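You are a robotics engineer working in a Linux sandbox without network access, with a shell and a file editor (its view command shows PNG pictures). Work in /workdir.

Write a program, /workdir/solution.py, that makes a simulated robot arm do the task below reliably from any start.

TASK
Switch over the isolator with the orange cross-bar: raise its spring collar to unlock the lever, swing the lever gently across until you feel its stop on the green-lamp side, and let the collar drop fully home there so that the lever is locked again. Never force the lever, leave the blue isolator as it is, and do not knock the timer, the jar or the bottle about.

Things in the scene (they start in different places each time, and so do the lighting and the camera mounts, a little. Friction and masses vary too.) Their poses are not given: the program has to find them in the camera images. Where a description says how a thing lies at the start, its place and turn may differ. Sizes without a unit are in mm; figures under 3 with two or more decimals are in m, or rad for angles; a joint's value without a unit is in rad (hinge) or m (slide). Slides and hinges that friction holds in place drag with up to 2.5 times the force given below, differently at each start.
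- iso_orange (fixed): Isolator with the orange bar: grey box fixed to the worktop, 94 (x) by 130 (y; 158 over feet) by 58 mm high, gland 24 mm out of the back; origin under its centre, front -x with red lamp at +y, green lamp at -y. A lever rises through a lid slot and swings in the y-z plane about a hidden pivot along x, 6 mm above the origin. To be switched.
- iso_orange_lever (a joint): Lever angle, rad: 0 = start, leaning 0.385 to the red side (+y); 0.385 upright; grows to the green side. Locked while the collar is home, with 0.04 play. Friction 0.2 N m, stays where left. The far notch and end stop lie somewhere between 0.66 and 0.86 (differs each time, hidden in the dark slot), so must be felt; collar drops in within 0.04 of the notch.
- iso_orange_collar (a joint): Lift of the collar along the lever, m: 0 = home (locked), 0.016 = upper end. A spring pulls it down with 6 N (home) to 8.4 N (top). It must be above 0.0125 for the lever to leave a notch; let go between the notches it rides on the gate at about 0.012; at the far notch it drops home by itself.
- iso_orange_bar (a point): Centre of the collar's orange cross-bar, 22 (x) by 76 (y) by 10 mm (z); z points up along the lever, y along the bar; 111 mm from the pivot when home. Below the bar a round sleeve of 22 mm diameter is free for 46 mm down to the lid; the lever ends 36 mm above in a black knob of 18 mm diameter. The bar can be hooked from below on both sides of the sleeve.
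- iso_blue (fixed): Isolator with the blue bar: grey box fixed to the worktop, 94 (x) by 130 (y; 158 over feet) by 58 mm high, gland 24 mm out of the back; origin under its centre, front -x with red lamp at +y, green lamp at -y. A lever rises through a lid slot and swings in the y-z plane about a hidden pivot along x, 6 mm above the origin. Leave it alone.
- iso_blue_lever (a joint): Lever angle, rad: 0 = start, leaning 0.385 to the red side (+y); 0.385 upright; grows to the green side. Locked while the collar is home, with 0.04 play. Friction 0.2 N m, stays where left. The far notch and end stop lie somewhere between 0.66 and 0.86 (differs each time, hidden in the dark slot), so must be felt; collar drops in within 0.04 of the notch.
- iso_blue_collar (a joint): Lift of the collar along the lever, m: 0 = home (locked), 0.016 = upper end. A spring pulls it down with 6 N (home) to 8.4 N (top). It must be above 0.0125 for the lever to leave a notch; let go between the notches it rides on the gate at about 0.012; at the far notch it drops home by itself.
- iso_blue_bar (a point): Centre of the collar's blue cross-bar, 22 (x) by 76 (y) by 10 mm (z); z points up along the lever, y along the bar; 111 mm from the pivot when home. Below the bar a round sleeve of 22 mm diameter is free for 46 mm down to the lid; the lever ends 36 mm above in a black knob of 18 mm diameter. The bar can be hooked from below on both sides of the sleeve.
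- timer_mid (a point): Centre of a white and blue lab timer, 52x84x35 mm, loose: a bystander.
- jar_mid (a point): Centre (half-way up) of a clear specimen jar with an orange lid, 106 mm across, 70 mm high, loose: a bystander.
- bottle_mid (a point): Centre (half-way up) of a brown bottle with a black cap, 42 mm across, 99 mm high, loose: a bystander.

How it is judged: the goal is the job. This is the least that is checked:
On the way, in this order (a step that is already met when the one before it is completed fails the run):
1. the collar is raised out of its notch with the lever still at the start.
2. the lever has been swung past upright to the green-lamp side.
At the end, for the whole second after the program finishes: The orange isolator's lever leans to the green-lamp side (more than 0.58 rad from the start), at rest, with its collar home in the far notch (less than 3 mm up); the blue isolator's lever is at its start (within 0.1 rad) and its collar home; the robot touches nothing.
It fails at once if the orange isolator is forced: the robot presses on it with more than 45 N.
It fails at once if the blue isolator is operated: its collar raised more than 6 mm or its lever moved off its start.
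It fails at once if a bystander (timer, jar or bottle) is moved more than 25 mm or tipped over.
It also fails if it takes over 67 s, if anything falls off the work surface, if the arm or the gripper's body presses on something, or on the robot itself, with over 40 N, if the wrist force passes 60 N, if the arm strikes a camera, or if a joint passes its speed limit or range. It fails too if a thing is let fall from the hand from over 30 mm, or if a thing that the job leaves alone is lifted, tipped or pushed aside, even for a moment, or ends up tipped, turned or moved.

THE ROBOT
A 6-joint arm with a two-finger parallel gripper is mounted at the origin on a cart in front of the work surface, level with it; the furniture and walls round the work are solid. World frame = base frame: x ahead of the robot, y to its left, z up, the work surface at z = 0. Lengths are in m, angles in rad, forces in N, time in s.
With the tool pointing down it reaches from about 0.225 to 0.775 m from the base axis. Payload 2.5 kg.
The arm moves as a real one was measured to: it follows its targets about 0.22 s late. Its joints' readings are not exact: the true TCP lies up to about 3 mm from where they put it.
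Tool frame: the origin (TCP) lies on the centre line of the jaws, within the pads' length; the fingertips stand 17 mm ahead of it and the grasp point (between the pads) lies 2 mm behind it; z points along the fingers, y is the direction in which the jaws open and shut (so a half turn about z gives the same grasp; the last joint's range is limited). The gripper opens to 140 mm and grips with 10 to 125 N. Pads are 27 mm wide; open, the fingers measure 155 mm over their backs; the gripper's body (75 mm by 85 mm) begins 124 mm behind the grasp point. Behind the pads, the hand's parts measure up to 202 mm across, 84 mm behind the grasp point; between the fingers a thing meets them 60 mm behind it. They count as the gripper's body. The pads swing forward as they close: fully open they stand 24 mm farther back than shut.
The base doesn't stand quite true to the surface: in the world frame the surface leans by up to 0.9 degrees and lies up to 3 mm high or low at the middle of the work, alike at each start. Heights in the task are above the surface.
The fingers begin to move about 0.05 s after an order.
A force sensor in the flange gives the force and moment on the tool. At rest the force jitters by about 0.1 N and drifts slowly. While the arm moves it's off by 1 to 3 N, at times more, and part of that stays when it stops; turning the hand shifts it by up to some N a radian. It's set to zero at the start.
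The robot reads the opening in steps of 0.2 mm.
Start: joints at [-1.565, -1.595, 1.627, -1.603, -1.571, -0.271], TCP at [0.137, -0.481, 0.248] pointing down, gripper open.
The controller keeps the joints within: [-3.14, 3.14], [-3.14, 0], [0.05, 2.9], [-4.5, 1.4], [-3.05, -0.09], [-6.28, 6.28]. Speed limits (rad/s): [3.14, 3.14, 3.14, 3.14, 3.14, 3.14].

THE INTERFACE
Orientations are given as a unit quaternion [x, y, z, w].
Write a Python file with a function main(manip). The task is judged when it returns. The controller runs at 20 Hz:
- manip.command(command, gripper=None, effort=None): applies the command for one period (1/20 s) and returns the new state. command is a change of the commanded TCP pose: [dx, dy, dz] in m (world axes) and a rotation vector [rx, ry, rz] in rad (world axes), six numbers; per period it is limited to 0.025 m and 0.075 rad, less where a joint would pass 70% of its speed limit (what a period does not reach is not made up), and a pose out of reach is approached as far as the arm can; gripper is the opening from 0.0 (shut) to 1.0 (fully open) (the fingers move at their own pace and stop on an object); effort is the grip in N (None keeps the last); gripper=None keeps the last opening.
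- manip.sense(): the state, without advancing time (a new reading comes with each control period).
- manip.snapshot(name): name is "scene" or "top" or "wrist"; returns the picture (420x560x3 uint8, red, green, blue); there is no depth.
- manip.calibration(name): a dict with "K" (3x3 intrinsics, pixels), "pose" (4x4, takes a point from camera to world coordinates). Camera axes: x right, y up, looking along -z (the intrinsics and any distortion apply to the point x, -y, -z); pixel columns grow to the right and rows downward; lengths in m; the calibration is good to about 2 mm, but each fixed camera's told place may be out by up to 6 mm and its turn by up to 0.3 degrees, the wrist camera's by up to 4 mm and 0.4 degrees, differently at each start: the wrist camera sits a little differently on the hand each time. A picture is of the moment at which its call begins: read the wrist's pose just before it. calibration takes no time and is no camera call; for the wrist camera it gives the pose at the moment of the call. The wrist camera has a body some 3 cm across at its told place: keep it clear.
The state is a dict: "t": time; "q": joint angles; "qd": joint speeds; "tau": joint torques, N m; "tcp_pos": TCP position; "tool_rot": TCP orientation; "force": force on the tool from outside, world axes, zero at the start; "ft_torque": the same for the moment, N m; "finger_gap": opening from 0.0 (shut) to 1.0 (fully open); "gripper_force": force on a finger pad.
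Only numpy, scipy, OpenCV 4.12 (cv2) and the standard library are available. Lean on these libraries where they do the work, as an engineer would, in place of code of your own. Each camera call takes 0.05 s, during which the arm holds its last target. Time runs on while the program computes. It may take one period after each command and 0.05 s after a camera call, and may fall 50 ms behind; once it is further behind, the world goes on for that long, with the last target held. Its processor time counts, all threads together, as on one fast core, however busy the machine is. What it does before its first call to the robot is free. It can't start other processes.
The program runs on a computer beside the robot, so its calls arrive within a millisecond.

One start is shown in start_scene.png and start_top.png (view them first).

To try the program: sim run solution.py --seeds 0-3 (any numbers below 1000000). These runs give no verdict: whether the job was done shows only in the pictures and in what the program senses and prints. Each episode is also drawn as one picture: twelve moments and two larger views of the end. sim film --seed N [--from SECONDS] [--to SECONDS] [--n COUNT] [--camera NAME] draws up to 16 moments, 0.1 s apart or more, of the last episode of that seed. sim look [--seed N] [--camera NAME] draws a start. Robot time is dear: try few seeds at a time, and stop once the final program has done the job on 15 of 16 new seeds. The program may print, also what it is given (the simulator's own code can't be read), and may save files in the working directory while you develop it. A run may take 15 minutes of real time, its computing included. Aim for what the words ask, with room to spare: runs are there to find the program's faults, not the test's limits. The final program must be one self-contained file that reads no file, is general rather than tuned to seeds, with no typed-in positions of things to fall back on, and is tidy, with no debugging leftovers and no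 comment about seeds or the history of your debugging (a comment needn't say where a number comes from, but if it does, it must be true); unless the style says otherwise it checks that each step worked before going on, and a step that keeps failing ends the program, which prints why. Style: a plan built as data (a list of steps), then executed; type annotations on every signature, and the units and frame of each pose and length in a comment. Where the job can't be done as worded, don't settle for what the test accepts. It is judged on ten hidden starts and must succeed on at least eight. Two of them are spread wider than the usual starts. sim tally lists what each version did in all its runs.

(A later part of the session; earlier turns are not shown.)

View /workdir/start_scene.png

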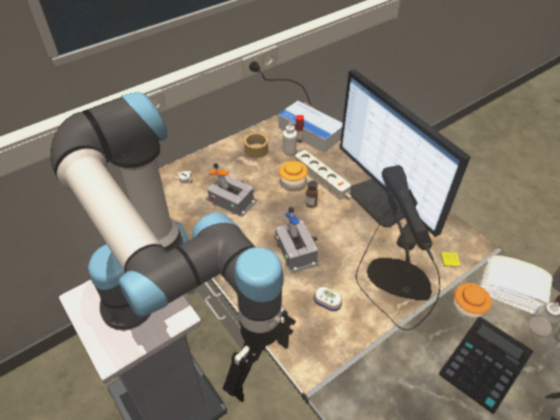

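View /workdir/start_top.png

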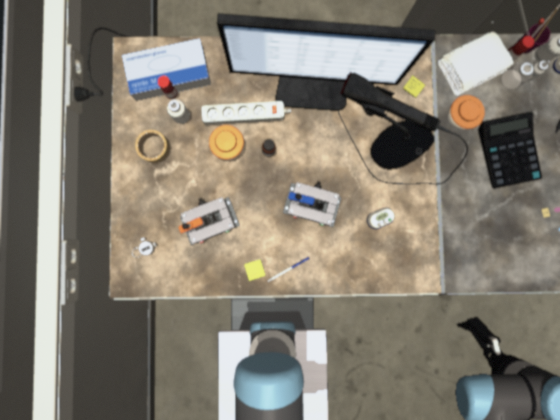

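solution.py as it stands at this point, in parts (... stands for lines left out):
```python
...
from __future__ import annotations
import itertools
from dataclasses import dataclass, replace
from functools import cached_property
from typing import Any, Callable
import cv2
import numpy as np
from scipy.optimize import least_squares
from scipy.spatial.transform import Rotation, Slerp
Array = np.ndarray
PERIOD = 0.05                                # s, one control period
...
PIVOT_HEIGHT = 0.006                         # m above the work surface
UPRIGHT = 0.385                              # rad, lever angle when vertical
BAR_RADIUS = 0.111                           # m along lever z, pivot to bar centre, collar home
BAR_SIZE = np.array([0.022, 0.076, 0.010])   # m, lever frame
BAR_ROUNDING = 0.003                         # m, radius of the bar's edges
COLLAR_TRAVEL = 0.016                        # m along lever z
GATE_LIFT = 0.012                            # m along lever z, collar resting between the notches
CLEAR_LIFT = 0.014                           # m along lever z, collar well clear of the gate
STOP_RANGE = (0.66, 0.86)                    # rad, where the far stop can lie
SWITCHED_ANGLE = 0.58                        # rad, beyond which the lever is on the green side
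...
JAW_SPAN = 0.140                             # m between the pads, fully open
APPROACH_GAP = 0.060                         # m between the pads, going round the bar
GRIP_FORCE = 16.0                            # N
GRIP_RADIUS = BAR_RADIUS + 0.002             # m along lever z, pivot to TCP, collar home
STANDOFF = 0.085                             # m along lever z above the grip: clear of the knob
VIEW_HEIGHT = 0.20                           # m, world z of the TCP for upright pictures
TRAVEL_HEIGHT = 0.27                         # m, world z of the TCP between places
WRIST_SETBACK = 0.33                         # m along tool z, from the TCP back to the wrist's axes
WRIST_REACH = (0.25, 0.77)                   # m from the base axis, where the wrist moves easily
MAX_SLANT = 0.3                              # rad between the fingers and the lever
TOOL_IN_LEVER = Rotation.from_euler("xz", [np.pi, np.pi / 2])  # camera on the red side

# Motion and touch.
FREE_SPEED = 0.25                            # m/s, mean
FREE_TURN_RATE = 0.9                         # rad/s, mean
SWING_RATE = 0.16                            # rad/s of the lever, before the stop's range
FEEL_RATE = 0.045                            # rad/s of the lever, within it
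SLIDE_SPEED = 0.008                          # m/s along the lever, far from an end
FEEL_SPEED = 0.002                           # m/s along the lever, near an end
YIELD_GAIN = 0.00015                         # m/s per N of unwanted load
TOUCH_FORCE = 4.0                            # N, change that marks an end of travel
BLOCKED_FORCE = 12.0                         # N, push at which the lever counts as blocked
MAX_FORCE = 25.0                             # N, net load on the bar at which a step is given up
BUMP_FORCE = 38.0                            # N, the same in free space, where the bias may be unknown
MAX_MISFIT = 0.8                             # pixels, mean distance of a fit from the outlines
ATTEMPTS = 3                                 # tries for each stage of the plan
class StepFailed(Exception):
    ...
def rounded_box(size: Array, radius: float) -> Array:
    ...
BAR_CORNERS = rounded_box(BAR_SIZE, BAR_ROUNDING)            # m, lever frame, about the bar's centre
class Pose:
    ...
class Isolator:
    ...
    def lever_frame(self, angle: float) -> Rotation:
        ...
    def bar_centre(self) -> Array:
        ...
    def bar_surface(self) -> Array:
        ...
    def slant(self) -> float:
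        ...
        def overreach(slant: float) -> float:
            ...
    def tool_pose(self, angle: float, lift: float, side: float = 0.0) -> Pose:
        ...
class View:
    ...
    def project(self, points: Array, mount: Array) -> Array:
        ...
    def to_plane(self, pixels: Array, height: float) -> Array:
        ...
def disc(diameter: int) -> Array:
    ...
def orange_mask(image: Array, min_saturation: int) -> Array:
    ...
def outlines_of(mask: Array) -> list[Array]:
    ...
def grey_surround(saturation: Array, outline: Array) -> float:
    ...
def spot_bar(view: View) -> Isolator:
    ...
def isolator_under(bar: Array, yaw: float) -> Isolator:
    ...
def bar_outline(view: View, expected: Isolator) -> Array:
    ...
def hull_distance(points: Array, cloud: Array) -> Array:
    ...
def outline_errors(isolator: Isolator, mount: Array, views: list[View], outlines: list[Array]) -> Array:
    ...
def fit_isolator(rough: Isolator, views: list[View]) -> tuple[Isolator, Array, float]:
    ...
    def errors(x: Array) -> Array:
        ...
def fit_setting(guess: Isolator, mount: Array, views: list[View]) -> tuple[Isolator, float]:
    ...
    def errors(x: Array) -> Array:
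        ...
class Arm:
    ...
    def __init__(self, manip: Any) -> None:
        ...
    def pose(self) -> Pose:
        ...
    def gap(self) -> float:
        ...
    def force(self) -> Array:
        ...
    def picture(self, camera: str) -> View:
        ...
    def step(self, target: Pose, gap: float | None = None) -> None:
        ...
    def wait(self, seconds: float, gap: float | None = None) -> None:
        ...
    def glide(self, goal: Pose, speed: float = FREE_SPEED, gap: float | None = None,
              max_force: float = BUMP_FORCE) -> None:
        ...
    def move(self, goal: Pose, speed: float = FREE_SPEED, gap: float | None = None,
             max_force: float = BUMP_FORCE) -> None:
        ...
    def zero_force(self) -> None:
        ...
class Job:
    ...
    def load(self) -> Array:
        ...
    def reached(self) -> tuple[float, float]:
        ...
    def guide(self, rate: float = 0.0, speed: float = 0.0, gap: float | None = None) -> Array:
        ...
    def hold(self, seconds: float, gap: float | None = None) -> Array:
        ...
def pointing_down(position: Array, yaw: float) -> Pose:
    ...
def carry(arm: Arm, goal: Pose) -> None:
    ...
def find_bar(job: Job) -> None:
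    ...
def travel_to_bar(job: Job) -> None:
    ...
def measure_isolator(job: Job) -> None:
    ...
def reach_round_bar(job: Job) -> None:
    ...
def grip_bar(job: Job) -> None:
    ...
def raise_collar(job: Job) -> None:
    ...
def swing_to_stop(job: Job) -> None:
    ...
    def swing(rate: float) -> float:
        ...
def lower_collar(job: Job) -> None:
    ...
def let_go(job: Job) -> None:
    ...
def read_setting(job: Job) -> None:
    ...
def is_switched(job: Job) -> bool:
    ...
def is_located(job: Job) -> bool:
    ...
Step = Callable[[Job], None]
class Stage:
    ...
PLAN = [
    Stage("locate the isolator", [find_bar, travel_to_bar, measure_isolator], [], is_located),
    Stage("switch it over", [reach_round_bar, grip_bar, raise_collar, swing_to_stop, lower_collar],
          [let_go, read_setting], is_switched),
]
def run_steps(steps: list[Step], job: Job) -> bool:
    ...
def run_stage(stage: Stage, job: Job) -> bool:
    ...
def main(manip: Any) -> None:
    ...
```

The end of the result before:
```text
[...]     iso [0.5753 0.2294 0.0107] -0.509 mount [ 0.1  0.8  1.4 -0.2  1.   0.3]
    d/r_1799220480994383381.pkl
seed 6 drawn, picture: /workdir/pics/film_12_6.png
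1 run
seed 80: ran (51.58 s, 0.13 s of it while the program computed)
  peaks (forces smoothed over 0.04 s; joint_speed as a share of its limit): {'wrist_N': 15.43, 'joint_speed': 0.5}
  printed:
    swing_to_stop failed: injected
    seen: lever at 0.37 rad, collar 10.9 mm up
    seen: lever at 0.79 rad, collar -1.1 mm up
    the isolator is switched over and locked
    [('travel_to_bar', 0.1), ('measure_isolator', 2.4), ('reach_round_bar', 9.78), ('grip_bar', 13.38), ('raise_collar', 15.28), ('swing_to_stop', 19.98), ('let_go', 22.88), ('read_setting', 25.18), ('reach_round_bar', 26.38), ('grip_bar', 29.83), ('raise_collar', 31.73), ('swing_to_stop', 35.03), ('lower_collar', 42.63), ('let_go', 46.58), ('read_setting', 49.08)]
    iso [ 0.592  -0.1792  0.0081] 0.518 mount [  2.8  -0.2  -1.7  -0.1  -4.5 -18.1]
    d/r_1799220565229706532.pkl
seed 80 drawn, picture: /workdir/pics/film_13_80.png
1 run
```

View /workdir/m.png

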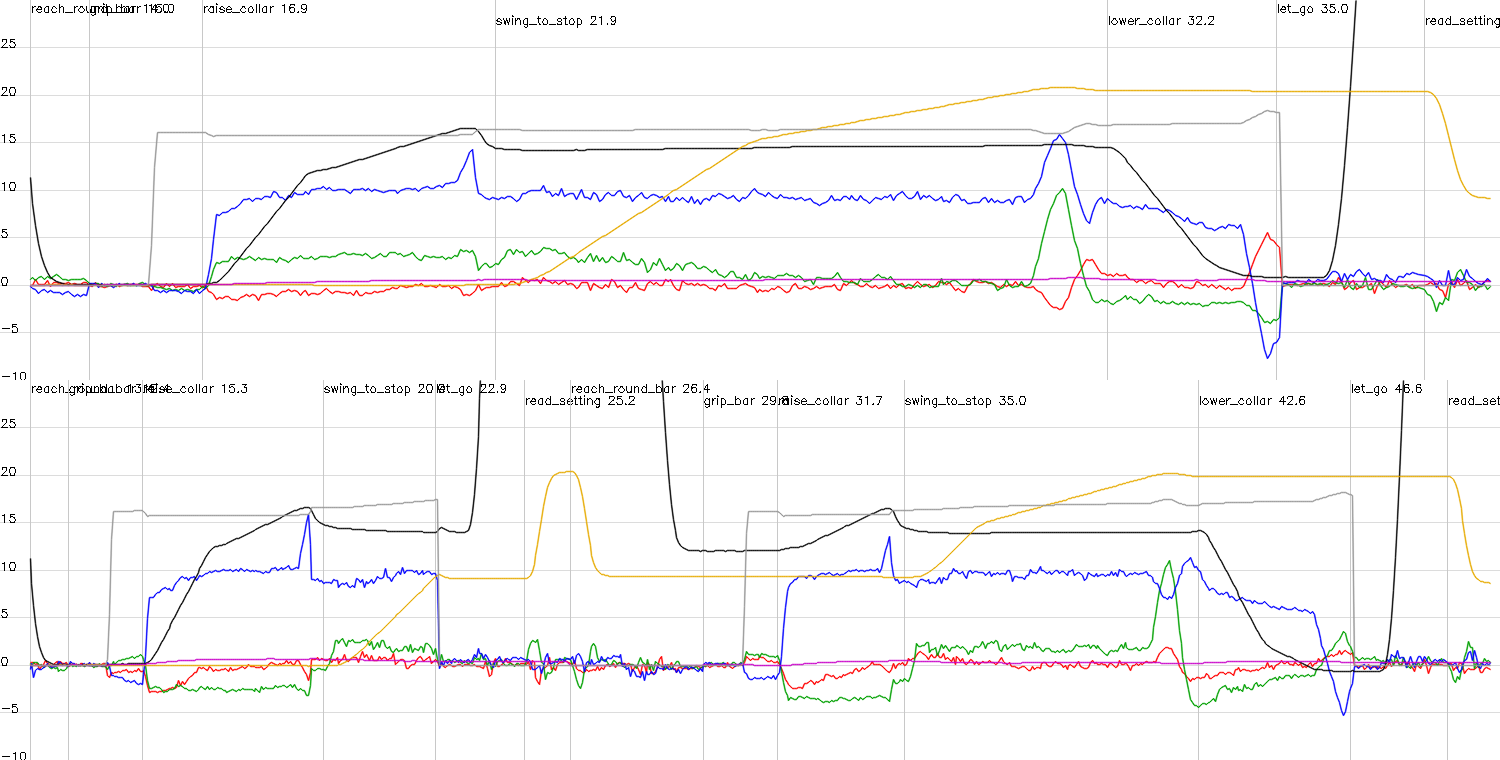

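```bash
cd /workdir; sed -i 's/WRIST_REACH = (0.25, 0.77)/WRIST_REACH = (0.22, 0.77)/' solution.py; python3 -m pyflakes solution.py 2>/dev/null; cat solution.py
```

```text
"""Switch over the isolator with the orange cross-bar.

The bar is found in the top camera and measured with the wrist camera. The jaws
pinch it across its width, raise the collar, follow the lever's arc until its stop
is felt, and lower the collar into the far notch.

Units are m, rad, N and s unless stated. Frames:
  world  the robot's base frame.
  box    origin on the lever's pivot, x along the pivot, +y to the red lamp, z up.
  lever  the box frame turned about x so that z runs up the lever; -y is the way
         to the green side.
"""
from __future__ import annotations

import itertools
from dataclasses import dataclass, replace
from functools import cached_property
from typing import Any, Callable

import cv2
import numpy as np
from scipy.optimize import least_squares
from scipy.spatial.transform import Rotation, Slerp

Array = np.ndarray
PERIOD = 0.05                                # s, one control period

# The isolator.
PIVOT_HEIGHT = 0.006                         # m above the work surface
UPRIGHT = 0.385                              # rad, lever angle when vertical
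BAR_RADIUS = 0.111                           # m along lever z, pivot to bar centre, collar home
BAR_SIZE = np.array([0.022, 0.076, 0.010])   # m, lever frame
BAR_ROUNDING = 0.003                         # m, radius of the bar's edges
COLLAR_TRAVEL = 0.016                        # m along lever z
GATE_LIFT = 0.012                            # m along lever z, collar resting between the notches
CLEAR_LIFT = 0.014                           # m along lever z, collar well clear of the gate
STOP_RANGE = (0.66, 0.86)                    # rad, where the far stop can lie
SWITCHED_ANGLE = 0.58                        # rad, beyond which the lever is on the green side

# The hand.
JAW_SPAN = 0.140                             # m between the pads, fully open
APPROACH_GAP = 0.060                         # m between the pads, going round the bar
GRIP_FORCE = 16.0                            # N
GRIP_RADIUS = BAR_RADIUS + 0.002             # m along lever z, pivot to TCP, collar home
STANDOFF = 0.085                             # m along lever z above the grip: clear of the knob
VIEW_HEIGHT = 0.20                           # m, world z of the TCP for upright pictures
TRAVEL_HEIGHT = 0.27                         # m, world z of the TCP between places
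WRIST_SETBACK = 0.33                         # m along tool z, from the TCP back to the wrist's axes
WRIST_REACH = (0.22, 0.77)                   # m from the base axis, where the wrist moves easily
MAX_SLANT = 0.3                              # rad between the fingers and the lever
TOOL_IN_LEVER = Rotation.from_euler("xz", [np.pi, np.pi / 2])  # camera on the red side

# Motion and touch.
FREE_SPEED = 0.25                            # m/s, mean
FREE_TURN_RATE = 0.9                         # rad/s, mean
SWING_RATE = 0.16                            # rad/s of the lever, before the stop's range
FEEL_RATE = 0.045                            # rad/s of the lever, within it
SLIDE_SPEED = 0.008                          # m/s along the lever, far from an end
FEEL_SPEED = 0.002                           # m/s along the lever, near an end
YIELD_GAIN = 0.00015                         # m/s per N of unwanted load
TOUCH_FORCE = 4.0                            # N, change that marks an end of travel
BLOCKED_FORCE = 12.0                         # N, push at which the lever counts as blocked
MAX_FORCE = 25.0                             # N, net load on the bar at which a step is given up
BUMP_FORCE = 38.0                            # N, the same in free space, where the bias may be unknown
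MAX_MISFIT = 0.8                             # pixels, mean distance of a fit from the outlines
ATTEMPTS = 3                                 # tries for each stage of the plan


class StepFailed(Exception):
    """A step did not do what it should; the message says why."""


def rounded_box(size: Array, radius: float) -> Array:
    """Points (m, about its centre) on the corners of a box of `size` (m) rounded by `radius` (m)."""
    octant = np.array([p for p in itertools.product(range(3), repeat=3) if max(p) == 2], float)
    corner = size / 2 - radius + radius * octant / np.linalg.norm(octant, axis=1, keepdims=True)
    return np.vstack([corner * signs for signs in itertools.product((-1, 1), repeat=3)])


BAR_CORNERS = rounded_box(BAR_SIZE, BAR_ROUNDING)            # m, lever frame, about the bar's centre


@dataclass(frozen=True)
class Pose:
    """A TCP pose."""
    position: Array                          # m, world
    rotation: Rotation                       # tool to world


@dataclass(frozen=True)
class Isolator:
    """Where the isolator stands and how it is set."""
    pivot: Array                             # m, world
    yaw: float                               # rad, box frame about world z
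    angle: float = 0.0                       # rad, lever from its start
    lift: float = 0.0                        # m along lever z, collar above home

    def lever_frame(self, angle: float) -> Rotation:
        """Lever frame to world, with the lever at `angle` (rad)."""
        return Rotation.from_euler("xz", [angle - UPRIGHT, self.yaw])

    def bar_centre(self) -> Array:
        """Centre of the bar (m, world)."""
        return self.pivot + self.lever_frame(self.angle).apply([0, 0, BAR_RADIUS + self.lift])

    def bar_surface(self) -> Array:
        """Points (m, world) whose convex hull is the bar."""
        return self.bar_centre() + self.lever_frame(self.angle).apply(BAR_CORNERS)

    @cached_property
    def slant(self) -> float:
        """The least tilt (rad, about the pivot) of the fingers off the lever that keeps the swing in reach."""
        def overreach(slant: float) -> float:
            """How far (m) the wrist strays from its easy range at the two ends of the swing."""
            wrists = np.array([self.pivot + self.lever_frame(angle).apply([0, 0, GRIP_RADIUS + STANDOFF])
                               + self.lever_frame(angle + slant).apply([0, 0, WRIST_SETBACK])
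                               for angle in (0.0, STOP_RANGE[1] + 0.04)])   # m, world
            radii = np.linalg.norm(wrists[:, :2], axis=1)
            return float(np.abs(radii - np.clip(radii, *WRIST_REACH)).max())

        return min(np.linspace(-MAX_SLANT, MAX_SLANT, 13), key=lambda slant: (overreach(slant), abs(slant)))

    def tool_pose(self, angle: float, lift: float, side: float = 0.0) -> Pose:
        """The grip on the bar at `angle` (rad); `lift`, `side`: m along lever z, x."""
        return Pose(self.pivot + self.lever_frame(angle).apply([side, 0, GRIP_RADIUS + lift]),
                    self.lever_frame(angle + self.slant) * TOOL_IN_LEVER)


# ---------------------------------------------------------------- vision

@dataclass(frozen=True)
class View:
    """One picture and the camera that took it."""
    image: Array                             # RGB
    intrinsics: Array                        # 3x3, pixels
    pose: Array                              # 4x4, camera to world, m

    def project(self, points: Array, mount: Array) -> Array:
        """Pixels of `points` (m, world); `mount` is the camera's shift (m) and turn (rad) in its own frame."""
        local = (points - self.pose[:3, 3]) @ self.pose[:3, :3] - mount[:3]
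        local = Rotation.from_rotvec(mount[3:]).apply(local, inverse=True) * [1, -1, -1]
        return (local / local[:, 2:]) @ self.intrinsics[:2].T

    def to_plane(self, pixels: Array, height: float) -> Array:
        """Points (m, world) where the rays of `pixels` meet the plane z = `height` (m)."""
        rays = np.c_[pixels, np.ones(len(pixels))] @ np.linalg.inv(self.intrinsics).T
        rays = (rays * [1, -1, -1]) @ self.pose[:3, :3].T
        return self.pose[:3, 3] + rays * (height - self.pose[2, 3]) / rays[:, 2:]


def disc(diameter: int) -> Array:
    """A round structuring element of `diameter` pixels."""
    return cv2.getStructuringElement(cv2.MORPH_ELLIPSE, (diameter, diameter))


def orange_mask(image: Array, min_saturation: int) -> Array:
    """The orange pixels, without specks."""
    mask = cv2.inRange(cv2.cvtColor(image, cv2.COLOR_RGB2HSV), (5, min_saturation, 60), (22, 255, 255))
    return cv2.morphologyEx(mask, cv2.MORPH_OPEN, disc(3))


def outlines_of(mask: Array) -> list[Array]:
    """Outer outlines (pixels) of the patches in `mask`."""
    contours, _ = cv2.findContours(mask, cv2.RETR_EXTERNAL, cv2.CHAIN_APPROX_NONE)
    return [contour[:, 0].astype(float) for contour in contours]


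def grey_surround(saturation: Array, outline: Array) -> float:
    """The share of grey pixels in a band round `outline` (pixels)."""
    patch = cv2.fillConvexPoly(np.zeros_like(saturation), cv2.convexHull(outline.astype(np.int32)), 1)
    band = cv2.dilate(patch, disc(17)) > cv2.dilate(patch, disc(7))
    return float((saturation[band] < 40).mean())


def spot_bar(view: View) -> Isolator:
    """Rough pose of the isolator, from the bar-shaped orange patch on grey seen from above."""
    height = PIVOT_HEIGHT + BAR_RADIUS * np.cos(UPRIGHT)     # m, world z of the bar
    saturation = cv2.extractChannel(cv2.cvtColor(view.image, cv2.COLOR_RGB2HSV), 1)
    candidates = []
    for level in (110, 125, 140, 155):
        # Closing joins the two halves that the knob cuts the bar into.
        mask = cv2.morphologyEx(orange_mask(view.image, level), cv2.MORPH_CLOSE, disc(11))
        for outline in outlines_of(mask):
            flat = view.to_plane(outline, height)[:, :2].astype(np.float32)   # m, world x and y
            centre, (length, width), degrees = cv2.minAreaRect(flat)
            if length < width:
                length, width, degrees = width, length, degrees + 90
            misfit = abs(length - BAR_SIZE[1] * np.cos(UPRIGHT)) + 2 * abs(width - BAR_SIZE[0])   # m
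            if misfit < 0.04:
                score = grey_surround(saturation, outline) - misfit / 0.06
                candidates.append((score, centre, np.radians(degrees % 180 - 90)))
    if not candidates:
        raise StepFailed("the top camera shows no orange bar")
    _, centre, yaw = max(candidates)
    return isolator_under(np.array([*centre, height]), yaw)


def isolator_under(bar: Array, yaw: float) -> Isolator:
    """The isolator turned by `yaw` (rad) whose bar, at its start, is at `bar` (m, world)."""
    return Isolator(bar - Isolator(np.zeros(3), yaw).bar_centre(), yaw)


def bar_outline(view: View, expected: Isolator) -> Array:
    """Points (pixels) on the convex outline of the bar, sought about where `expected` has it."""
    reach, zoom = 80, 3                      # half size of the crop (pixels), and its enlargement
    shape = view.project(expected.bar_surface(), np.zeros(6))
    centre = shape.mean(axis=0)
    crop = cv2.getRectSubPix(view.image, (2 * reach + 1, 2 * reach + 1), tuple(centre))
    middle = cv2.cvtColor(crop, cv2.COLOR_RGB2HSV)[reach - 30:reach + 30, reach - 30:reach + 30]
    level = int(np.clip(0.75 * np.percentile(middle[..., 1], 90), 100, 140))
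    crop = cv2.resize(crop, None, fx=zoom, fy=zoom, interpolation=cv2.INTER_LINEAR)
    # The edge is put half-way down the fall in colour, so that shade and background don't shift it.
    rough = orange_mask(crop, level)
    colour = crop[..., 0].astype(np.float32) - crop[..., 2]
    halfway = (cv2.dilate(colour, disc(13)) + cv2.erode(colour, disc(13))) / 2
    mask = cv2.erode(rough, disc(7)) | np.where(colour > halfway, cv2.dilate(rough, disc(7)), 0)
    patches = [(outline + 0.5) / zoom - 0.5 - reach + centre for outline in outlines_of(mask)]
    patches = [patch for patch in patches if cv2.contourArea(patch.astype(np.float32)) > 60
               and hull_distance(patch, shape).max() < 28]
    if not patches:
        raise StepFailed("the wrist camera shows no orange bar")
    points = np.vstack(patches)
    return points[hull_distance(points, points) > -1.0][::3]


def hull_distance(points: Array, cloud: Array) -> Array:
    """How far (pixels) each of `points` lies outside the convex hull of `cloud`; negative inside."""
    hull = cloud[cv2.convexHull(cloud.astype(np.float32), returnPoints=False)[:, 0]]
    edges = np.roll(hull, -1, axis=0) - hull
    normals = edges[:, ::-1] * [1, -1] / np.linalg.norm(edges, axis=1, keepdims=True)
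    return (points @ normals.T - (hull * normals).sum(axis=1)).max(axis=1)


def outline_errors(isolator: Isolator, mount: Array, views: list[View], outlines: list[Array]) -> Array:
    """Distances (pixels) of the outlines seen from those that `isolator` would show."""
    surface = isolator.bar_surface()
    return np.concatenate([hull_distance(outline, view.project(surface, mount))
                           for view, outline in zip(views, outlines)])


def fit_isolator(rough: Isolator, views: list[View]) -> tuple[Isolator, Array, float]:
    """The isolator at its start, the wrist camera's mounting error (m, rad) and the misfit (pixels)."""
    outlines = [bar_outline(view, rough) for view in views]
    spread = np.array([0.002] * 3 + [0.004, 0.004, 0.008])  # m and rad, likely mounting error

    def errors(x: Array) -> Array:
        """x: bar centre (m, world), yaw (rad), mounting error, spill of colour over an edge (pixels)."""
        seen = outline_errors(isolator_under(x[:3], x[3]), x[4:10], views, outlines) - x[10]
        return np.r_[seen, x[4:10] / spread]

    # The bar may lean either way along its length; the outlines tell which.
    starts = [np.r_[rough.bar_centre(), rough.yaw + turn, np.zeros(7)] for turn in (0, np.pi)]
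    scale = np.r_[[0.002] * 3, 0.02, spread, 1.0]
    best = min((least_squares(errors, x, x_scale=scale, loss="soft_l1", max_nfev=15, ftol=1e-4)
                for x in starts), key=lambda fit: fit.cost)
    return isolator_under(best.x[:3], best.x[3]), best.x[4:10], float(np.abs(best.fun).mean())


def fit_setting(guess: Isolator, mount: Array, views: list[View]) -> tuple[Isolator, float]:
    """The isolator with its lever angle and collar lift as seen, and the misfit (pixels)."""
    outlines = [bar_outline(view, guess) for view in views]

    def errors(x: Array) -> Array:
        """x: lever angle (rad), lift and side shift (m along lever z, x), spill of colour (pixels)."""
        pivot = guess.pivot + guess.lever_frame(x[0]).apply([x[2], 0, 0])
        return outline_errors(Isolator(pivot, guess.yaw, x[0], x[1]), mount, views, outlines) - x[3]

    fit = least_squares(errors, [guess.angle, guess.lift, 0, 0], x_scale=[0.02, 0.002, 0.002, 1],
                        loss="soft_l1", max_nfev=20, ftol=1e-4)
    return replace(guess, angle=fit.x[0], lift=fit.x[1]), float(np.abs(fit.fun).mean())


# ---------------------------------------------------------------- the arm

class Arm:
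    """Pose commands, pictures and a force reading freed of the sensor's bias."""

    def __init__(self, manip: Any) -> None:
        self.manip = manip
        self.state = manip.sense()
        self.parked = self.target = self.pose()
        self.free_readings: list[tuple[Array, Array]] = []   # (tool to world, force in N, world)
        self.tool_bias = np.zeros(3)                         # N, tool frame
        self.world_bias = np.zeros(3)                        # N, world

    def pose(self) -> Pose:
        """The TCP pose that the joints report."""
        return Pose(np.array(self.state["tcp_pos"]), Rotation.from_quat(self.state["tool_rot"]))

    def gap(self) -> float:
        """The opening between the pads (m)."""
        return self.state["finger_gap"] * JAW_SPAN

    def force(self) -> Array:
        """Outside force on the tool (N, world)."""
        return self.state["force"] - self.pose().rotation.apply(self.tool_bias) - self.world_bias

    def picture(self, camera: str) -> View:
        """A picture from `camera`, with its calibration."""
        calibration = self.manip.calibration(camera)
        return View(self.manip.snapshot(camera), np.array(calibration["K"]), np.array(calibration["pose"]))

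    def step(self, target: Pose, gap: float | None = None) -> None:
        """Command `target`, and the opening `gap` (m), for one period."""
        change = np.r_[target.position - self.target.position,
                       (target.rotation * self.target.rotation.inv()).as_rotvec()]
        self.state = self.manip.command(change, None if gap is None else gap / JAW_SPAN, GRIP_FORCE)
        self.target = target

    def wait(self, seconds: float, gap: float | None = None) -> None:
        """Hold the target."""
        for _ in range(round(seconds / PERIOD)):
            self.step(self.target, gap)

    def glide(self, goal: Pose, speed: float = FREE_SPEED, gap: float | None = None,
              max_force: float = BUMP_FORCE) -> None:
        """Lead the hand straight to `goal` at a mean `speed` (m/s); give up above `max_force` (N)."""
        start = self.target
        turn = Slerp([0, 1], Rotation.concatenate([start.rotation, goal.rotation]))
        seconds = max(np.linalg.norm(goal.position - start.position) / speed,
                      (goal.rotation * start.rotation.inv()).magnitude() / FREE_TURN_RATE, 0.4)
        for u in np.linspace(0, 1, int(seconds / PERIOD) + 2)[1:]:
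            share = u * u * (3 - 2 * u)
            self.step(Pose(start.position + share * (goal.position - start.position), turn(share)), gap)
            if np.linalg.norm(self.force()) > max_force:
                self.step(self.pose())
                raise StepFailed("the hand met something on its way")
            self.free_readings.append((self.pose().rotation.as_matrix(), np.array(self.state["force"])))

    def move(self, goal: Pose, speed: float = FREE_SPEED, gap: float | None = None,
             max_force: float = BUMP_FORCE) -> None:
        """Glide to `goal` and come to rest there, making up what the controller's limits cut off."""
        for _ in range(2):
            self.glide(goal, speed, gap, max_force)
            self.wait(0.6)
            here = self.pose()
            if (np.linalg.norm(here.position - goal.position) < 0.001
                    and (here.rotation * goal.rotation.inv()).magnitude() < 0.01):
                return
            self.wait(0.4)
            self.target = self.pose()
        raise StepFailed("the arm did not reach its target")

    def zero_force(self) -> None:
        """With the hand free and still: fit the bias that turns with it, and null the rest."""
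        design = np.vstack([np.c_[rotation, np.eye(3)] for rotation, _ in self.free_readings])
        forces = np.concatenate([force for _, force in self.free_readings])
        self.tool_bias = np.linalg.lstsq(design, forces, rcond=1e-3)[0][:3]
        rest = []
        for _ in range(5):
            self.wait(PERIOD)
            rest.append(self.force())
        self.world_bias = self.world_bias + np.mean(rest, axis=0)


@dataclass
class Job:
    """What the steps share."""
    arm: Arm
    isolator: Isolator | None = None
    mount: Array | None = None               # m and rad, wrist camera's error in its own frame
    angle: float = 0.0                       # rad, commanded lever angle of the grip
    lift: float = 0.0                        # m, commanded place of the grip along lever z
    side: float = 0.0                        # m, commanded place of the grip along lever x
    spring: float = 0.0                      # N, pull that the raised collar takes

    def load(self) -> Array:
        """Force (N) that the hand puts on the bar: along the pivot, to the green side, up the lever."""
        return self.isolator.lever_frame(self.angle).apply(-self.arm.force(), inverse=True) * [1, -1, 1]

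    def reached(self) -> tuple[float, float]:
        """The lever angle (rad) and lift (m) that the lagging hand has come to."""
        _, y, z = self.isolator.lever_frame(UPRIGHT).apply(
            self.arm.pose().position - self.isolator.pivot, inverse=True)
        return UPRIGHT + float(np.arctan2(-y, z)), float(np.hypot(y, z)) - GRIP_RADIUS

    def guide(self, rate: float = 0.0, speed: float = 0.0, gap: float | None = None) -> Array:
        """Swing at `rate` (rad/s) and rise at `speed` (m/s) for one period, yielding sideways; returns the load."""
        self.angle += rate * PERIOD
        self.lift += speed * PERIOD
        self.side -= YIELD_GAIN * self.load()[0] * PERIOD
        self.arm.step(self.isolator.tool_pose(self.angle, self.lift, self.side), gap)
        load = self.load()
        if np.linalg.norm(load) > MAX_FORCE:
            raise StepFailed(f"the isolator resists with {np.linalg.norm(load):.0f} N")
        return load

    def hold(self, seconds: float, gap: float | None = None) -> Array:
        """Stay put, yielding sideways; returns the load (N) at the end."""
        loads = [self.guide(gap=gap) for _ in range(round(seconds / PERIOD))]
        return np.mean(loads[-3:], axis=0)


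# ---------------------------------------------------------------- steps

def pointing_down(position: Array, yaw: float) -> Pose:
    """The tool upright at `position` (m, world) with its x axis at `yaw` (rad, world)."""
    return Pose(position, Rotation.from_euler("xz", [np.pi, yaw]))


def carry(arm: Arm, goal: Pose) -> None:
    """Go to `goal` over the things on the desk, on a path that bows away from the base."""
    ends = np.array([arm.target.position[:2], goal.position[:2]])   # m, world x and y
    midway = ends.sum(axis=0)
    midway *= np.linalg.norm(ends, axis=1).mean() / np.linalg.norm(midway)
    arm.glide(Pose(np.r_[midway, TRAVEL_HEIGHT], arm.target.rotation))
    arm.glide(goal)


def find_bar(job: Job) -> None:
    """Pick out the orange bar in the top camera, with the arm parked out of its view."""
    if job.isolator is not None:
        carry(job.arm, job.arm.parked)
        job.arm.wait(0.6)
    job.isolator = spot_bar(job.arm.picture("top"))


def travel_to_bar(job: Job) -> None:
    """Bring the hand to above the bar."""
    above = np.r_[job.isolator.bar_centre()[:2], TRAVEL_HEIGHT]   # m, world
    carry(job.arm, pointing_down(above, job.isolator.yaw - np.pi / 2))


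def measure_isolator(job: Job) -> None:
    """Fit the isolator, and the camera's mounting error, to wrist pictures from four sides.

    The two tilted views also show how the force reading will shift in the swing.
    """
    rough = job.isolator
    above = np.r_[rough.bar_centre()[:2], VIEW_HEIGHT]       # m, world
    views = []
    for pose in (pointing_down(above, rough.yaw - np.pi / 2), pointing_down(above, rough.yaw),
                 rough.tool_pose(STOP_RANGE[0], STANDOFF), rough.tool_pose(0.0, STANDOFF)):
        job.arm.move(pose)
        views.append(job.arm.picture("wrist"))
    isolator, mount, misfit = fit_isolator(rough, views)
    if misfit > MAX_MISFIT or abs(isolator.pivot[2] - PIVOT_HEIGHT) > 0.015:
        raise StepFailed(f"what the wrist camera sees does not match the bar ({misfit:.1f} pixels off)")
    job.isolator, job.mount = isolator, mount


def reach_round_bar(job: Job) -> None:
    """Slide the open jaws down the lever until the bar is between the pads."""
    job.angle, job.lift, job.side = job.isolator.angle, job.isolator.lift, 0.0
    job.arm.move(job.isolator.tool_pose(job.angle, STANDOFF), gap=APPROACH_GAP)
    job.arm.zero_force()
    job.arm.move(job.isolator.tool_pose(job.angle, job.lift), speed=0.06, max_force=10.0)
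    job.arm.zero_force()


def grip_bar(job: Job) -> None:
    """Close the jaws slowly, letting the hand centre itself on the bar."""
    job.hold(0.3, gap=BAR_SIZE[0] + 0.010)
    for gap in np.linspace(BAR_SIZE[0] + 0.010, BAR_SIZE[0] - 0.004, 20):
        job.guide(gap=gap)
    job.hold(0.6, gap=0.0)
    if abs(job.arm.gap() - BAR_SIZE[0]) > 0.004:
        raise StepFailed(f"the jaws closed to {job.arm.gap() * 1000:.0f} mm, which is not the bar")


def raise_collar(job: Job) -> None:
    """Pull the collar up until its upper end is felt, then ease just off it."""
    while job.lift < GATE_LIFT + 0.001:
        job.guide(speed=SLIDE_SPEED)
    job.spring = job.hold(0.3)[2]
    if job.spring < 3.0:
        raise StepFailed("the collar's spring is not felt")
    while job.guide(speed=FEEL_SPEED)[2] < job.spring + TOUCH_FORCE:
        if job.lift > COLLAR_TRAVEL + 0.006:
            raise StepFailed("the collar's upper end is not felt")
    job.lift = max(job.reached()[1] - 0.0012, CLEAR_LIFT)
    job.hold(0.4)


def swing_to_stop(job: Job) -> None:
    """Follow the arc with the collar held up, slowly at the last, until the stop is felt."""
    def swing(rate: float) -> float:
        """One period at `rate` (rad/s), steering off the gate and the upper end; returns the push (N)."""
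        excess = job.load()[2] - job.spring
        return job.guide(rate, YIELD_GAIN * (np.clip(excess, -3.0, 2.0) - excess))[1]

    pushes = [2.0]                           # N; the first stands in where no fast swing is left
    while job.angle < STOP_RANGE[0] - 0.06:
        pushes.append(swing(min(SWING_RATE, 0.01 * len(pushes))))
        if pushes[-1] > BLOCKED_FORCE:
            raise StepFailed(f"the lever is blocked at {job.angle:.2f} rad")
    drag = np.median(pushes[-20:])           # N
    # Unlike a jitter of the sensor, the stop goes on pushing back when the hand halts.
    while swing(FEEL_RATE) < drag + TOUCH_FORCE or job.hold(0.2)[1] < drag + TOUCH_FORCE:
        if job.angle > STOP_RANGE[1] + 0.10:
            raise StepFailed("the lever's stop is not felt")
    # Take the load off the stop, or the collar rubs on its way down.
    for _ in range(10):
        swing(-FEEL_RATE)
    job.hold(0.3)


def lower_collar(job: Job) -> None:
    """Let the collar down in the jaws until its seat is felt."""
    raised = job.lift                        # m along lever z
    while job.guide(speed=-(SLIDE_SPEED if raised - job.lift < GATE_LIFT else FEEL_SPEED))[2] > -TOUCH_FORCE:
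        if raised - job.lift > COLLAR_TRAVEL + 0.008:
            raise StepFailed("the collar's seat is not felt")
    job.lift = job.reached()[1]
    job.hold(0.2)
    if raised - job.lift < GATE_LIFT - 0.002:
        raise StepFailed("the collar stopped short of its seat")


def let_go(job: Job) -> None:
    """Open the jaws and draw the hand back up the lever."""
    job.angle, job.lift = job.reached()
    if job.lift < STANDOFF - 0.005:
        job.arm.step(job.arm.pose())
        job.arm.wait(0.7, gap=APPROACH_GAP)
        job.arm.move(job.isolator.tool_pose(job.angle, STANDOFF, job.side), speed=0.08)


def read_setting(job: Job) -> None:
    """See from two sides where the lever stands, and whether the collar is home or on the gate."""
    views = [job.arm.picture("wrist")]
    aside = job.angle - np.copysign(0.45, job.angle - UPRIGHT)
    job.arm.move(job.isolator.tool_pose(aside, STANDOFF), gap=JAW_SPAN)
    views.append(job.arm.picture("wrist"))
    seen, misfit = fit_setting(replace(job.isolator, angle=job.angle), job.mount, views)
    if misfit > MAX_MISFIT:
        raise StepFailed(f"what the wrist camera sees does not match the bar ({misfit:.1f} pixels off)")
    print(f"seen: lever at {seen.angle:.2f} rad, collar {seen.lift * 1000:.1f} mm up")
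    job.isolator = replace(seen, lift=GATE_LIFT if seen.lift > GATE_LIFT / 2 else 0.0)


def is_switched(job: Job) -> bool:
    """Whether the lever was last seen on the green side with its collar home."""
    return job.isolator.angle > SWITCHED_ANGLE and job.isolator.lift == 0.0


def is_located(job: Job) -> bool:
    """Whether the isolator has been measured with the wrist camera."""
    return job.mount is not None


# ---------------------------------------------------------------- the plan

Step = Callable[[Job], None]


@dataclass(frozen=True)
class Stage:
    """Steps that are tried together until `done` holds."""
    name: str
    steps: list[Step]                        # run in order until one fails
    wind_up: list[Step]                      # run after them, whether or not one failed
    done: Callable[[Job], bool]


PLAN = [
    Stage("locate the isolator", [find_bar, travel_to_bar, measure_isolator], [], is_located),
    Stage("switch it over", [reach_round_bar, grip_bar, raise_collar, swing_to_stop, lower_collar],
          [let_go, read_setting], is_switched),
]


def run_steps(steps: list[Step], job: Job) -> bool:
    """Run `steps` in order; at the first that fails, print why and return False."""
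    for step in steps:
        try:
            step(job)
        except StepFailed as failure:
            print(f"{step.__name__} failed: {failure}")
            return False
    return True


def run_stage(stage: Stage, job: Job) -> bool:
    """Try `stage` until it is done, its wind-up fails or the attempts are used up."""
    for _ in range(ATTEMPTS):
        run_steps(stage.steps, job)
        if not run_steps(stage.wind_up, job):
            return False
        if stage.done(job):
            return True
    return False


def main(manip: Any) -> None:
    """Carry out the plan."""
    job = Job(Arm(manip))
    for stage in PLAN:
        if not run_stage(stage, job):
            print(f"stopped: could not {stage.name}")
            return
    print("the isolator is switched over and locked")
```

```bash
cd /workdir; sim run solution.py --seeds 1000-1003; sim run solution.py --seeds 1004-1007
```

```text
seed 1000: ran (39.6 s)
  peaks (forces smoothed over 0.04 s; joint_speed as a share of its limit): {'wrist_N': 14.85, 'joint_speed': 0.49}
  printed:
    seen: lever at 0.75 rad, collar -0.0 mm up
    the isolator is switched over and locked
seed 1001: ran (38.78 s, 0.08 s of it while the program computed)
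  peaks (forces smoothed over 0.04 s; joint_speed as a share of its limit): {'wrist_N': 14.48, 'joint_speed': 0.49}
  printed:
    seen: lever at 0.78 rad, collar 1.2 mm up
    the isolator is switched over and locked
seed 1002: ran (35.65 s)
  peaks (forces smoothed over 0.04 s; joint_speed as a share of its limit): {'wrist_N': 14.55, 'joint_speed': 0.6}
  printed:
    seen: lever at 0.74 rad, collar 2.0 mm up
    the isolator is switched over and locked
seed 1003: ran (38.39 s, 0.09 s of it while the program computed)
  peaks (forces smoothed over 0.04 s; joint_speed as a share of its limit): {'wrist_N': 13.14, 'joint_speed': 0.48}
  printed:
    seen: lever at 0.73 rad, collar 0.8 mm up
    the isolator is switched over and locked
seed 1000 drawn, picture: /workdir/pics/film_17_1000.png
seed 1001 drawn, picture: /workdir/pics/film_17_1001.png
seed 1002 drawn, picture: /workdir/pics/film_17_1002.png
seed 1003 drawn, picture: /workdir/pics/film_17_1003.png
4 run
seed 1004: ran (37.58 s, 0.08 s of it while the program computed)
  peaks (forces smoothed over 0.04 s; joint_speed as a share of its limit): {'wrist_N': 15.24, 'joint_speed': 0.49}
  printed:
    seen: lever at 0.76 rad, collar 1.6 mm up
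    the isolator is switched over and locked
seed 1005: ran (39.26 s, 0.11 s of it while the program computed)
  peaks (forces smoothed over 0.04 s; joint_speed as a share of its limit): {'wrist_N': 14.08, 'joint_speed': 0.48}
  printed:
    seen: lever at 0.83 rad, collar 1.4 mm up
    the isolator is switched over and locked
seed 1006: ran (39.23 s, 0.08 s of it while the program computed)
  peaks (forces smoothed over 0.04 s; joint_speed as a share of its limit): {'wrist_N': 16.1, 'joint_speed': 0.46}
  printed:
    seen: lever at 0.89 rad, collar 3.0 mm up
    the isolator is switched over and locked
seed 1007: ran (39.45 s)
  peaks (forces smoothed over 0.04 s; joint_speed as a share of its limit): {'wrist_N': 14.59, 'joint_speed': 0.47}
  printed:
    seen: lever at 0.83 rad, collar 0.6 mm up
    the isolator is switched over and locked
seed 1004 drawn, picture: /workdir/pics/film_21_1004.png
seed 1005 drawn, picture: /workdir/pics/film_21_1005.png
seed 1006 drawn, picture: /workdir/pics/film_21_1006.png
seed 1007 drawn, picture: /workdir/pics/film_21_1007.png
4 run
```

```bash
cd /workdir; sim run solution.py --seeds 1008-1011; sim run solution.py --seeds 1012-1015; python3 -c "
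import cv2,numpy as np,glob
f=sorted(glob.glob('pics/film_*_10[01][0-9].png'),key=lambda s:s[-8:])
im=[cv2.resize(cv2.imread(i)[675:],None,fx=.5,fy=.5,interpolation=cv2.INTER_AREA) for i in f];im+=[im[0]*0]*2
cv2.imwrite('m.png',np.vstack([np.hstack(im[i:i+3]) for i in range(0,18,3)]))"
```

View /workdir/m.png

```text
seed 1008: ran (36.95 s)
  peaks (forces smoothed over 0.04 s; joint_speed as a share of its limit): {'wrist_N': 13.56, 'joint_speed': 0.49}
  printed:
    seen: lever at 0.73 rad, collar 2.2 mm up
    the isolator is switched over and locked
seed 1009: ran (38.48 s, 0.17 s of it while the program computed)
  peaks (forces smoothed over 0.04 s; joint_speed as a share of its limit): {'wrist_N': 13.38, 'joint_speed': 0.49}
  printed:
    seen: lever at 0.80 rad, collar 2.2 mm up
    the isolator is switched over and locked
seed 1010: ran (39.86 s, 0.06 s of it while the program computed)
  peaks (forces smoothed over 0.04 s; joint_speed as a share of its limit): {'wrist_N': 14.44, 'joint_speed': 0.45}
  printed:
    seen: lever at 0.80 rad, collar 1.1 mm up
    the isolator is switched over and locked
seed 1011: ran (38.63 s, 0.07 s of it while the program computed)
  peaks (forces smoothed over 0.04 s; joint_speed as a share of its limit): {'wrist_N': 13.59, 'joint_speed': 0.49}
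  printed:
    seen: lever at 0.81 rad, collar 2.1 mm up
    the isolator is switched over and locked
seed 1008 drawn, picture: /workdir/pics/film_25_1008.png
seed 1009 drawn, picture: /workdir/pics/film_25_1009.png
seed 1010 drawn, picture: /workdir/pics/film_25_1010.png
seed 1011 drawn, picture: /workdir/pics/film_25_1011.png
4 run
seed 1012: ran (41.15 s, 0.15 s of it while the program computed)
  peaks (forces smoothed over 0.04 s; joint_speed as a share of its limit): {'wrist_N': 14.68, 'joint_speed': 0.5}
  printed:
    seen: lever at 0.90 rad, collar 3.1 mm up
    the isolator is switched over and locked
seed 1013: ran (38.24 s, 0.14 s of it while the program computed)
  peaks (forces smoothed over 0.04 s; joint_speed as a share of its limit): {'wrist_N': 15.31, 'joint_speed': 0.51}
  printed:
    seen: lever at 0.82 rad, collar 2.1 mm up
    the isolator is switched over and locked
seed 1014: ran (37.5 s, 0.1 s of it while the program computed)
  peaks (forces smoothed over 0.04 s; joint_speed as a share of its limit): {'wrist_N': 15.21, 'joint_speed': 0.49}
  printed:
    seen: lever at 0.74 rad, collar 0.2 mm up
    the isolator is switched over and locked
seed 1015: ran (40.22 s, 0.07 s of it while the program computed)
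  peaks (forces smoothed over 0.04 s; joint_speed as a share of its limit): {'wrist_N': 14.53, 'joint_speed': 0.48}
  printed:
    seen: lever at 0.85 rad, collar -0.2 mm up
    the isolator is switched over and locked
seed 1012 drawn, picture: /workdir/pics/film_29_1012.png
seed 1013 drawn, picture: /workdir/pics/film_29_1013.png
seed 1014 drawn, picture: /workdir/pics/film_29_1014.png
seed 1015 drawn, picture: /workdir/pics/film_29_1015.png
4 run
```

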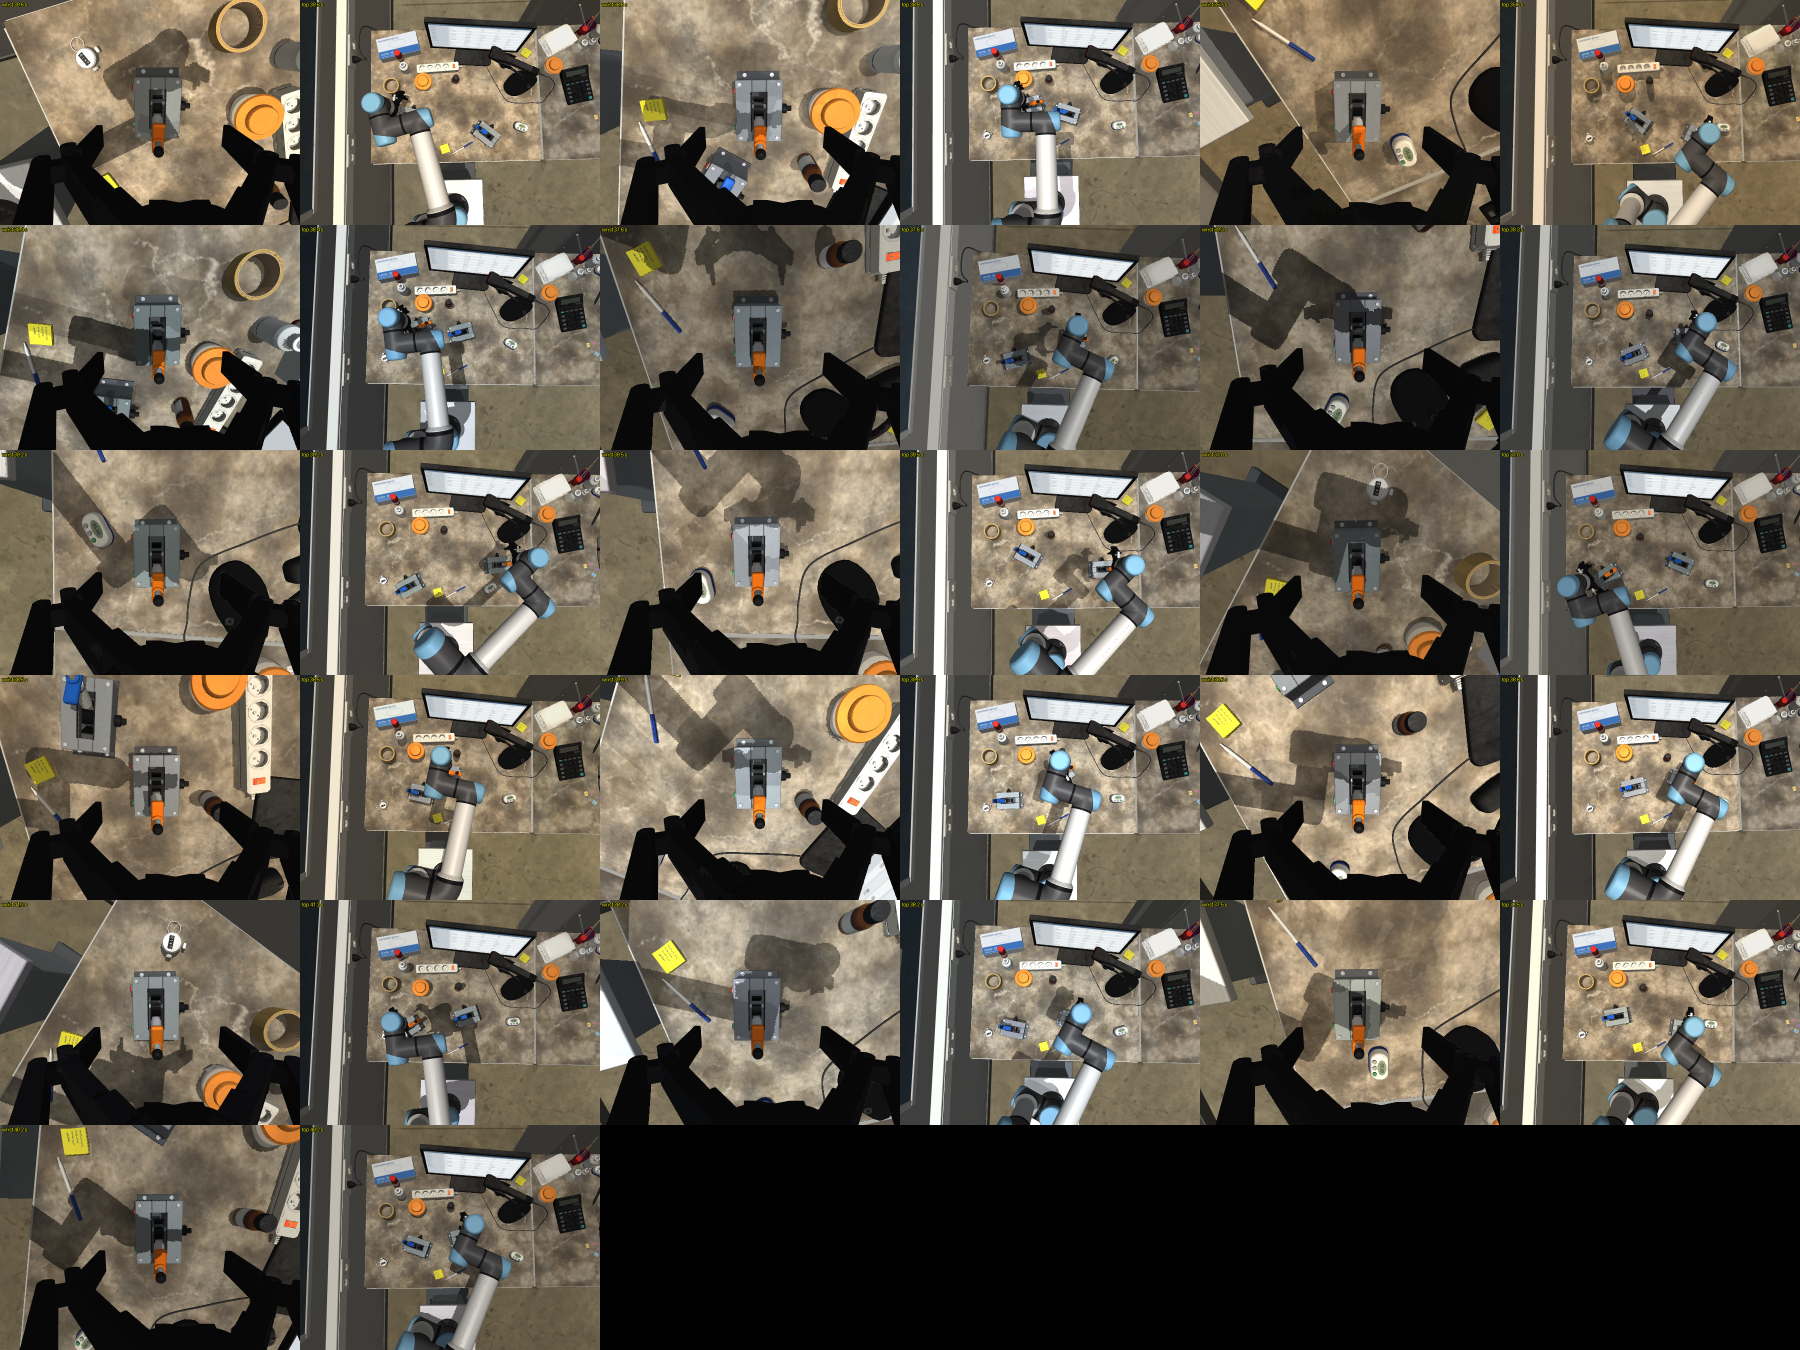

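```bash
cd /workdir; (cat solution.py; cat <<'E'
def gauge(job):
    tr=[]
    while True:
        f=job.guide(speed=0.002)[2]; tr.append((job.reached()[1],f))
        if f>job.spring+4 or job.lift>0.024: break
    tr=np.array(tr); print('leaves seat at mm',1000*tr[np.argmax(tr[:,1]>0),0],'top at mm',1000*tr[-1,0], 'force',tr[-1,1])
    job.lift=job.reached()[1]-0.0012; job.hold(0.3)
PLAN[1].steps.extend([gauge,lower_collar])
E
cat devtail.py) > devC.py; sim run devC.py --seeds 1012; sim tally solution.py; rm -rf __pycache__
```

```text
seed 1012: ran (53.8 s, 0.15 s of it while the program computed)
  peaks (forces smoothed over 0.04 s; joint_speed as a share of its limit): {'wrist_N': 14.68, 'joint_speed': 0.5}
  printed:
    leaves seat at mm 1.9198182951653124 top at mm 18.21582150831487 force 14.057227773270514
    seen: lever at 0.90 rad, collar 3.0 mm up
    the isolator is switched over and locked
    [('travel_to_bar', 0.1), ('measure_isolator', 3.75), ('reach_round_bar', 11.25), ('grip_bar', 14.85), ('raise_collar', 16.75), ('swing_to_stop', 21.4), ('lower_collar', 33.65), ('gauge', 36.3), ('lower_collar', 45.45), ('let_go', 48.9), ('read_setting', 51.35)]
    iso [0.4459 0.2396 0.0076] 0.605 mount [  4.2   0.7   2.8   2.5   0.2 -15.8]
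    d/r_1799220962807349963.pkl
seed 1012 drawn, picture: /workdir/pics/film_30_1012.png
1 run
version 1, p0.py: 2 runs, on seeds 0-1; peak wrist force 0 N, highest fall 0 mm, largest shift of a thing to be left alone 0 mm
version 2, p1.py: 3 runs, on seeds 0-1,20; peak wrist force 1 N, highest fall 0 mm, largest shift of a thing to be left alone 0 mm
version 3, dev.py: 2 runs, on seeds 0-1; peak wrist force 14 N, highest fall 0 mm, largest shift of a thing to be left alone 0 mm
version 4, dev.py: 4 runs, on seeds 6,24,48,75; peak wrist force 16 N, highest fall 0 mm, largest shift of a thing to be left alone 0 mm
version 5, devA.py: 1 runs, on seeds 6; peak wrist force 18 N, highest fall 0 mm, largest shift of a thing to be left alone 0 mm
version 6, devB.py: 1 runs, on seeds 80; peak wrist force 15 N, highest fall 0 mm, largest shift of a thing to be left alone 0 mm
version 7, solution.py as it stands: 16 runs, on seeds 1000-1015; peak wrist force 16 N, highest fall 0 mm, largest shift of a thing to be left alone 0 mm
version 8, devC.py: 1 runs, on seeds 1012; peak wrist force 15 N, highest fall 0 mm, largest shift of a thing to be left alone 0 mm
```

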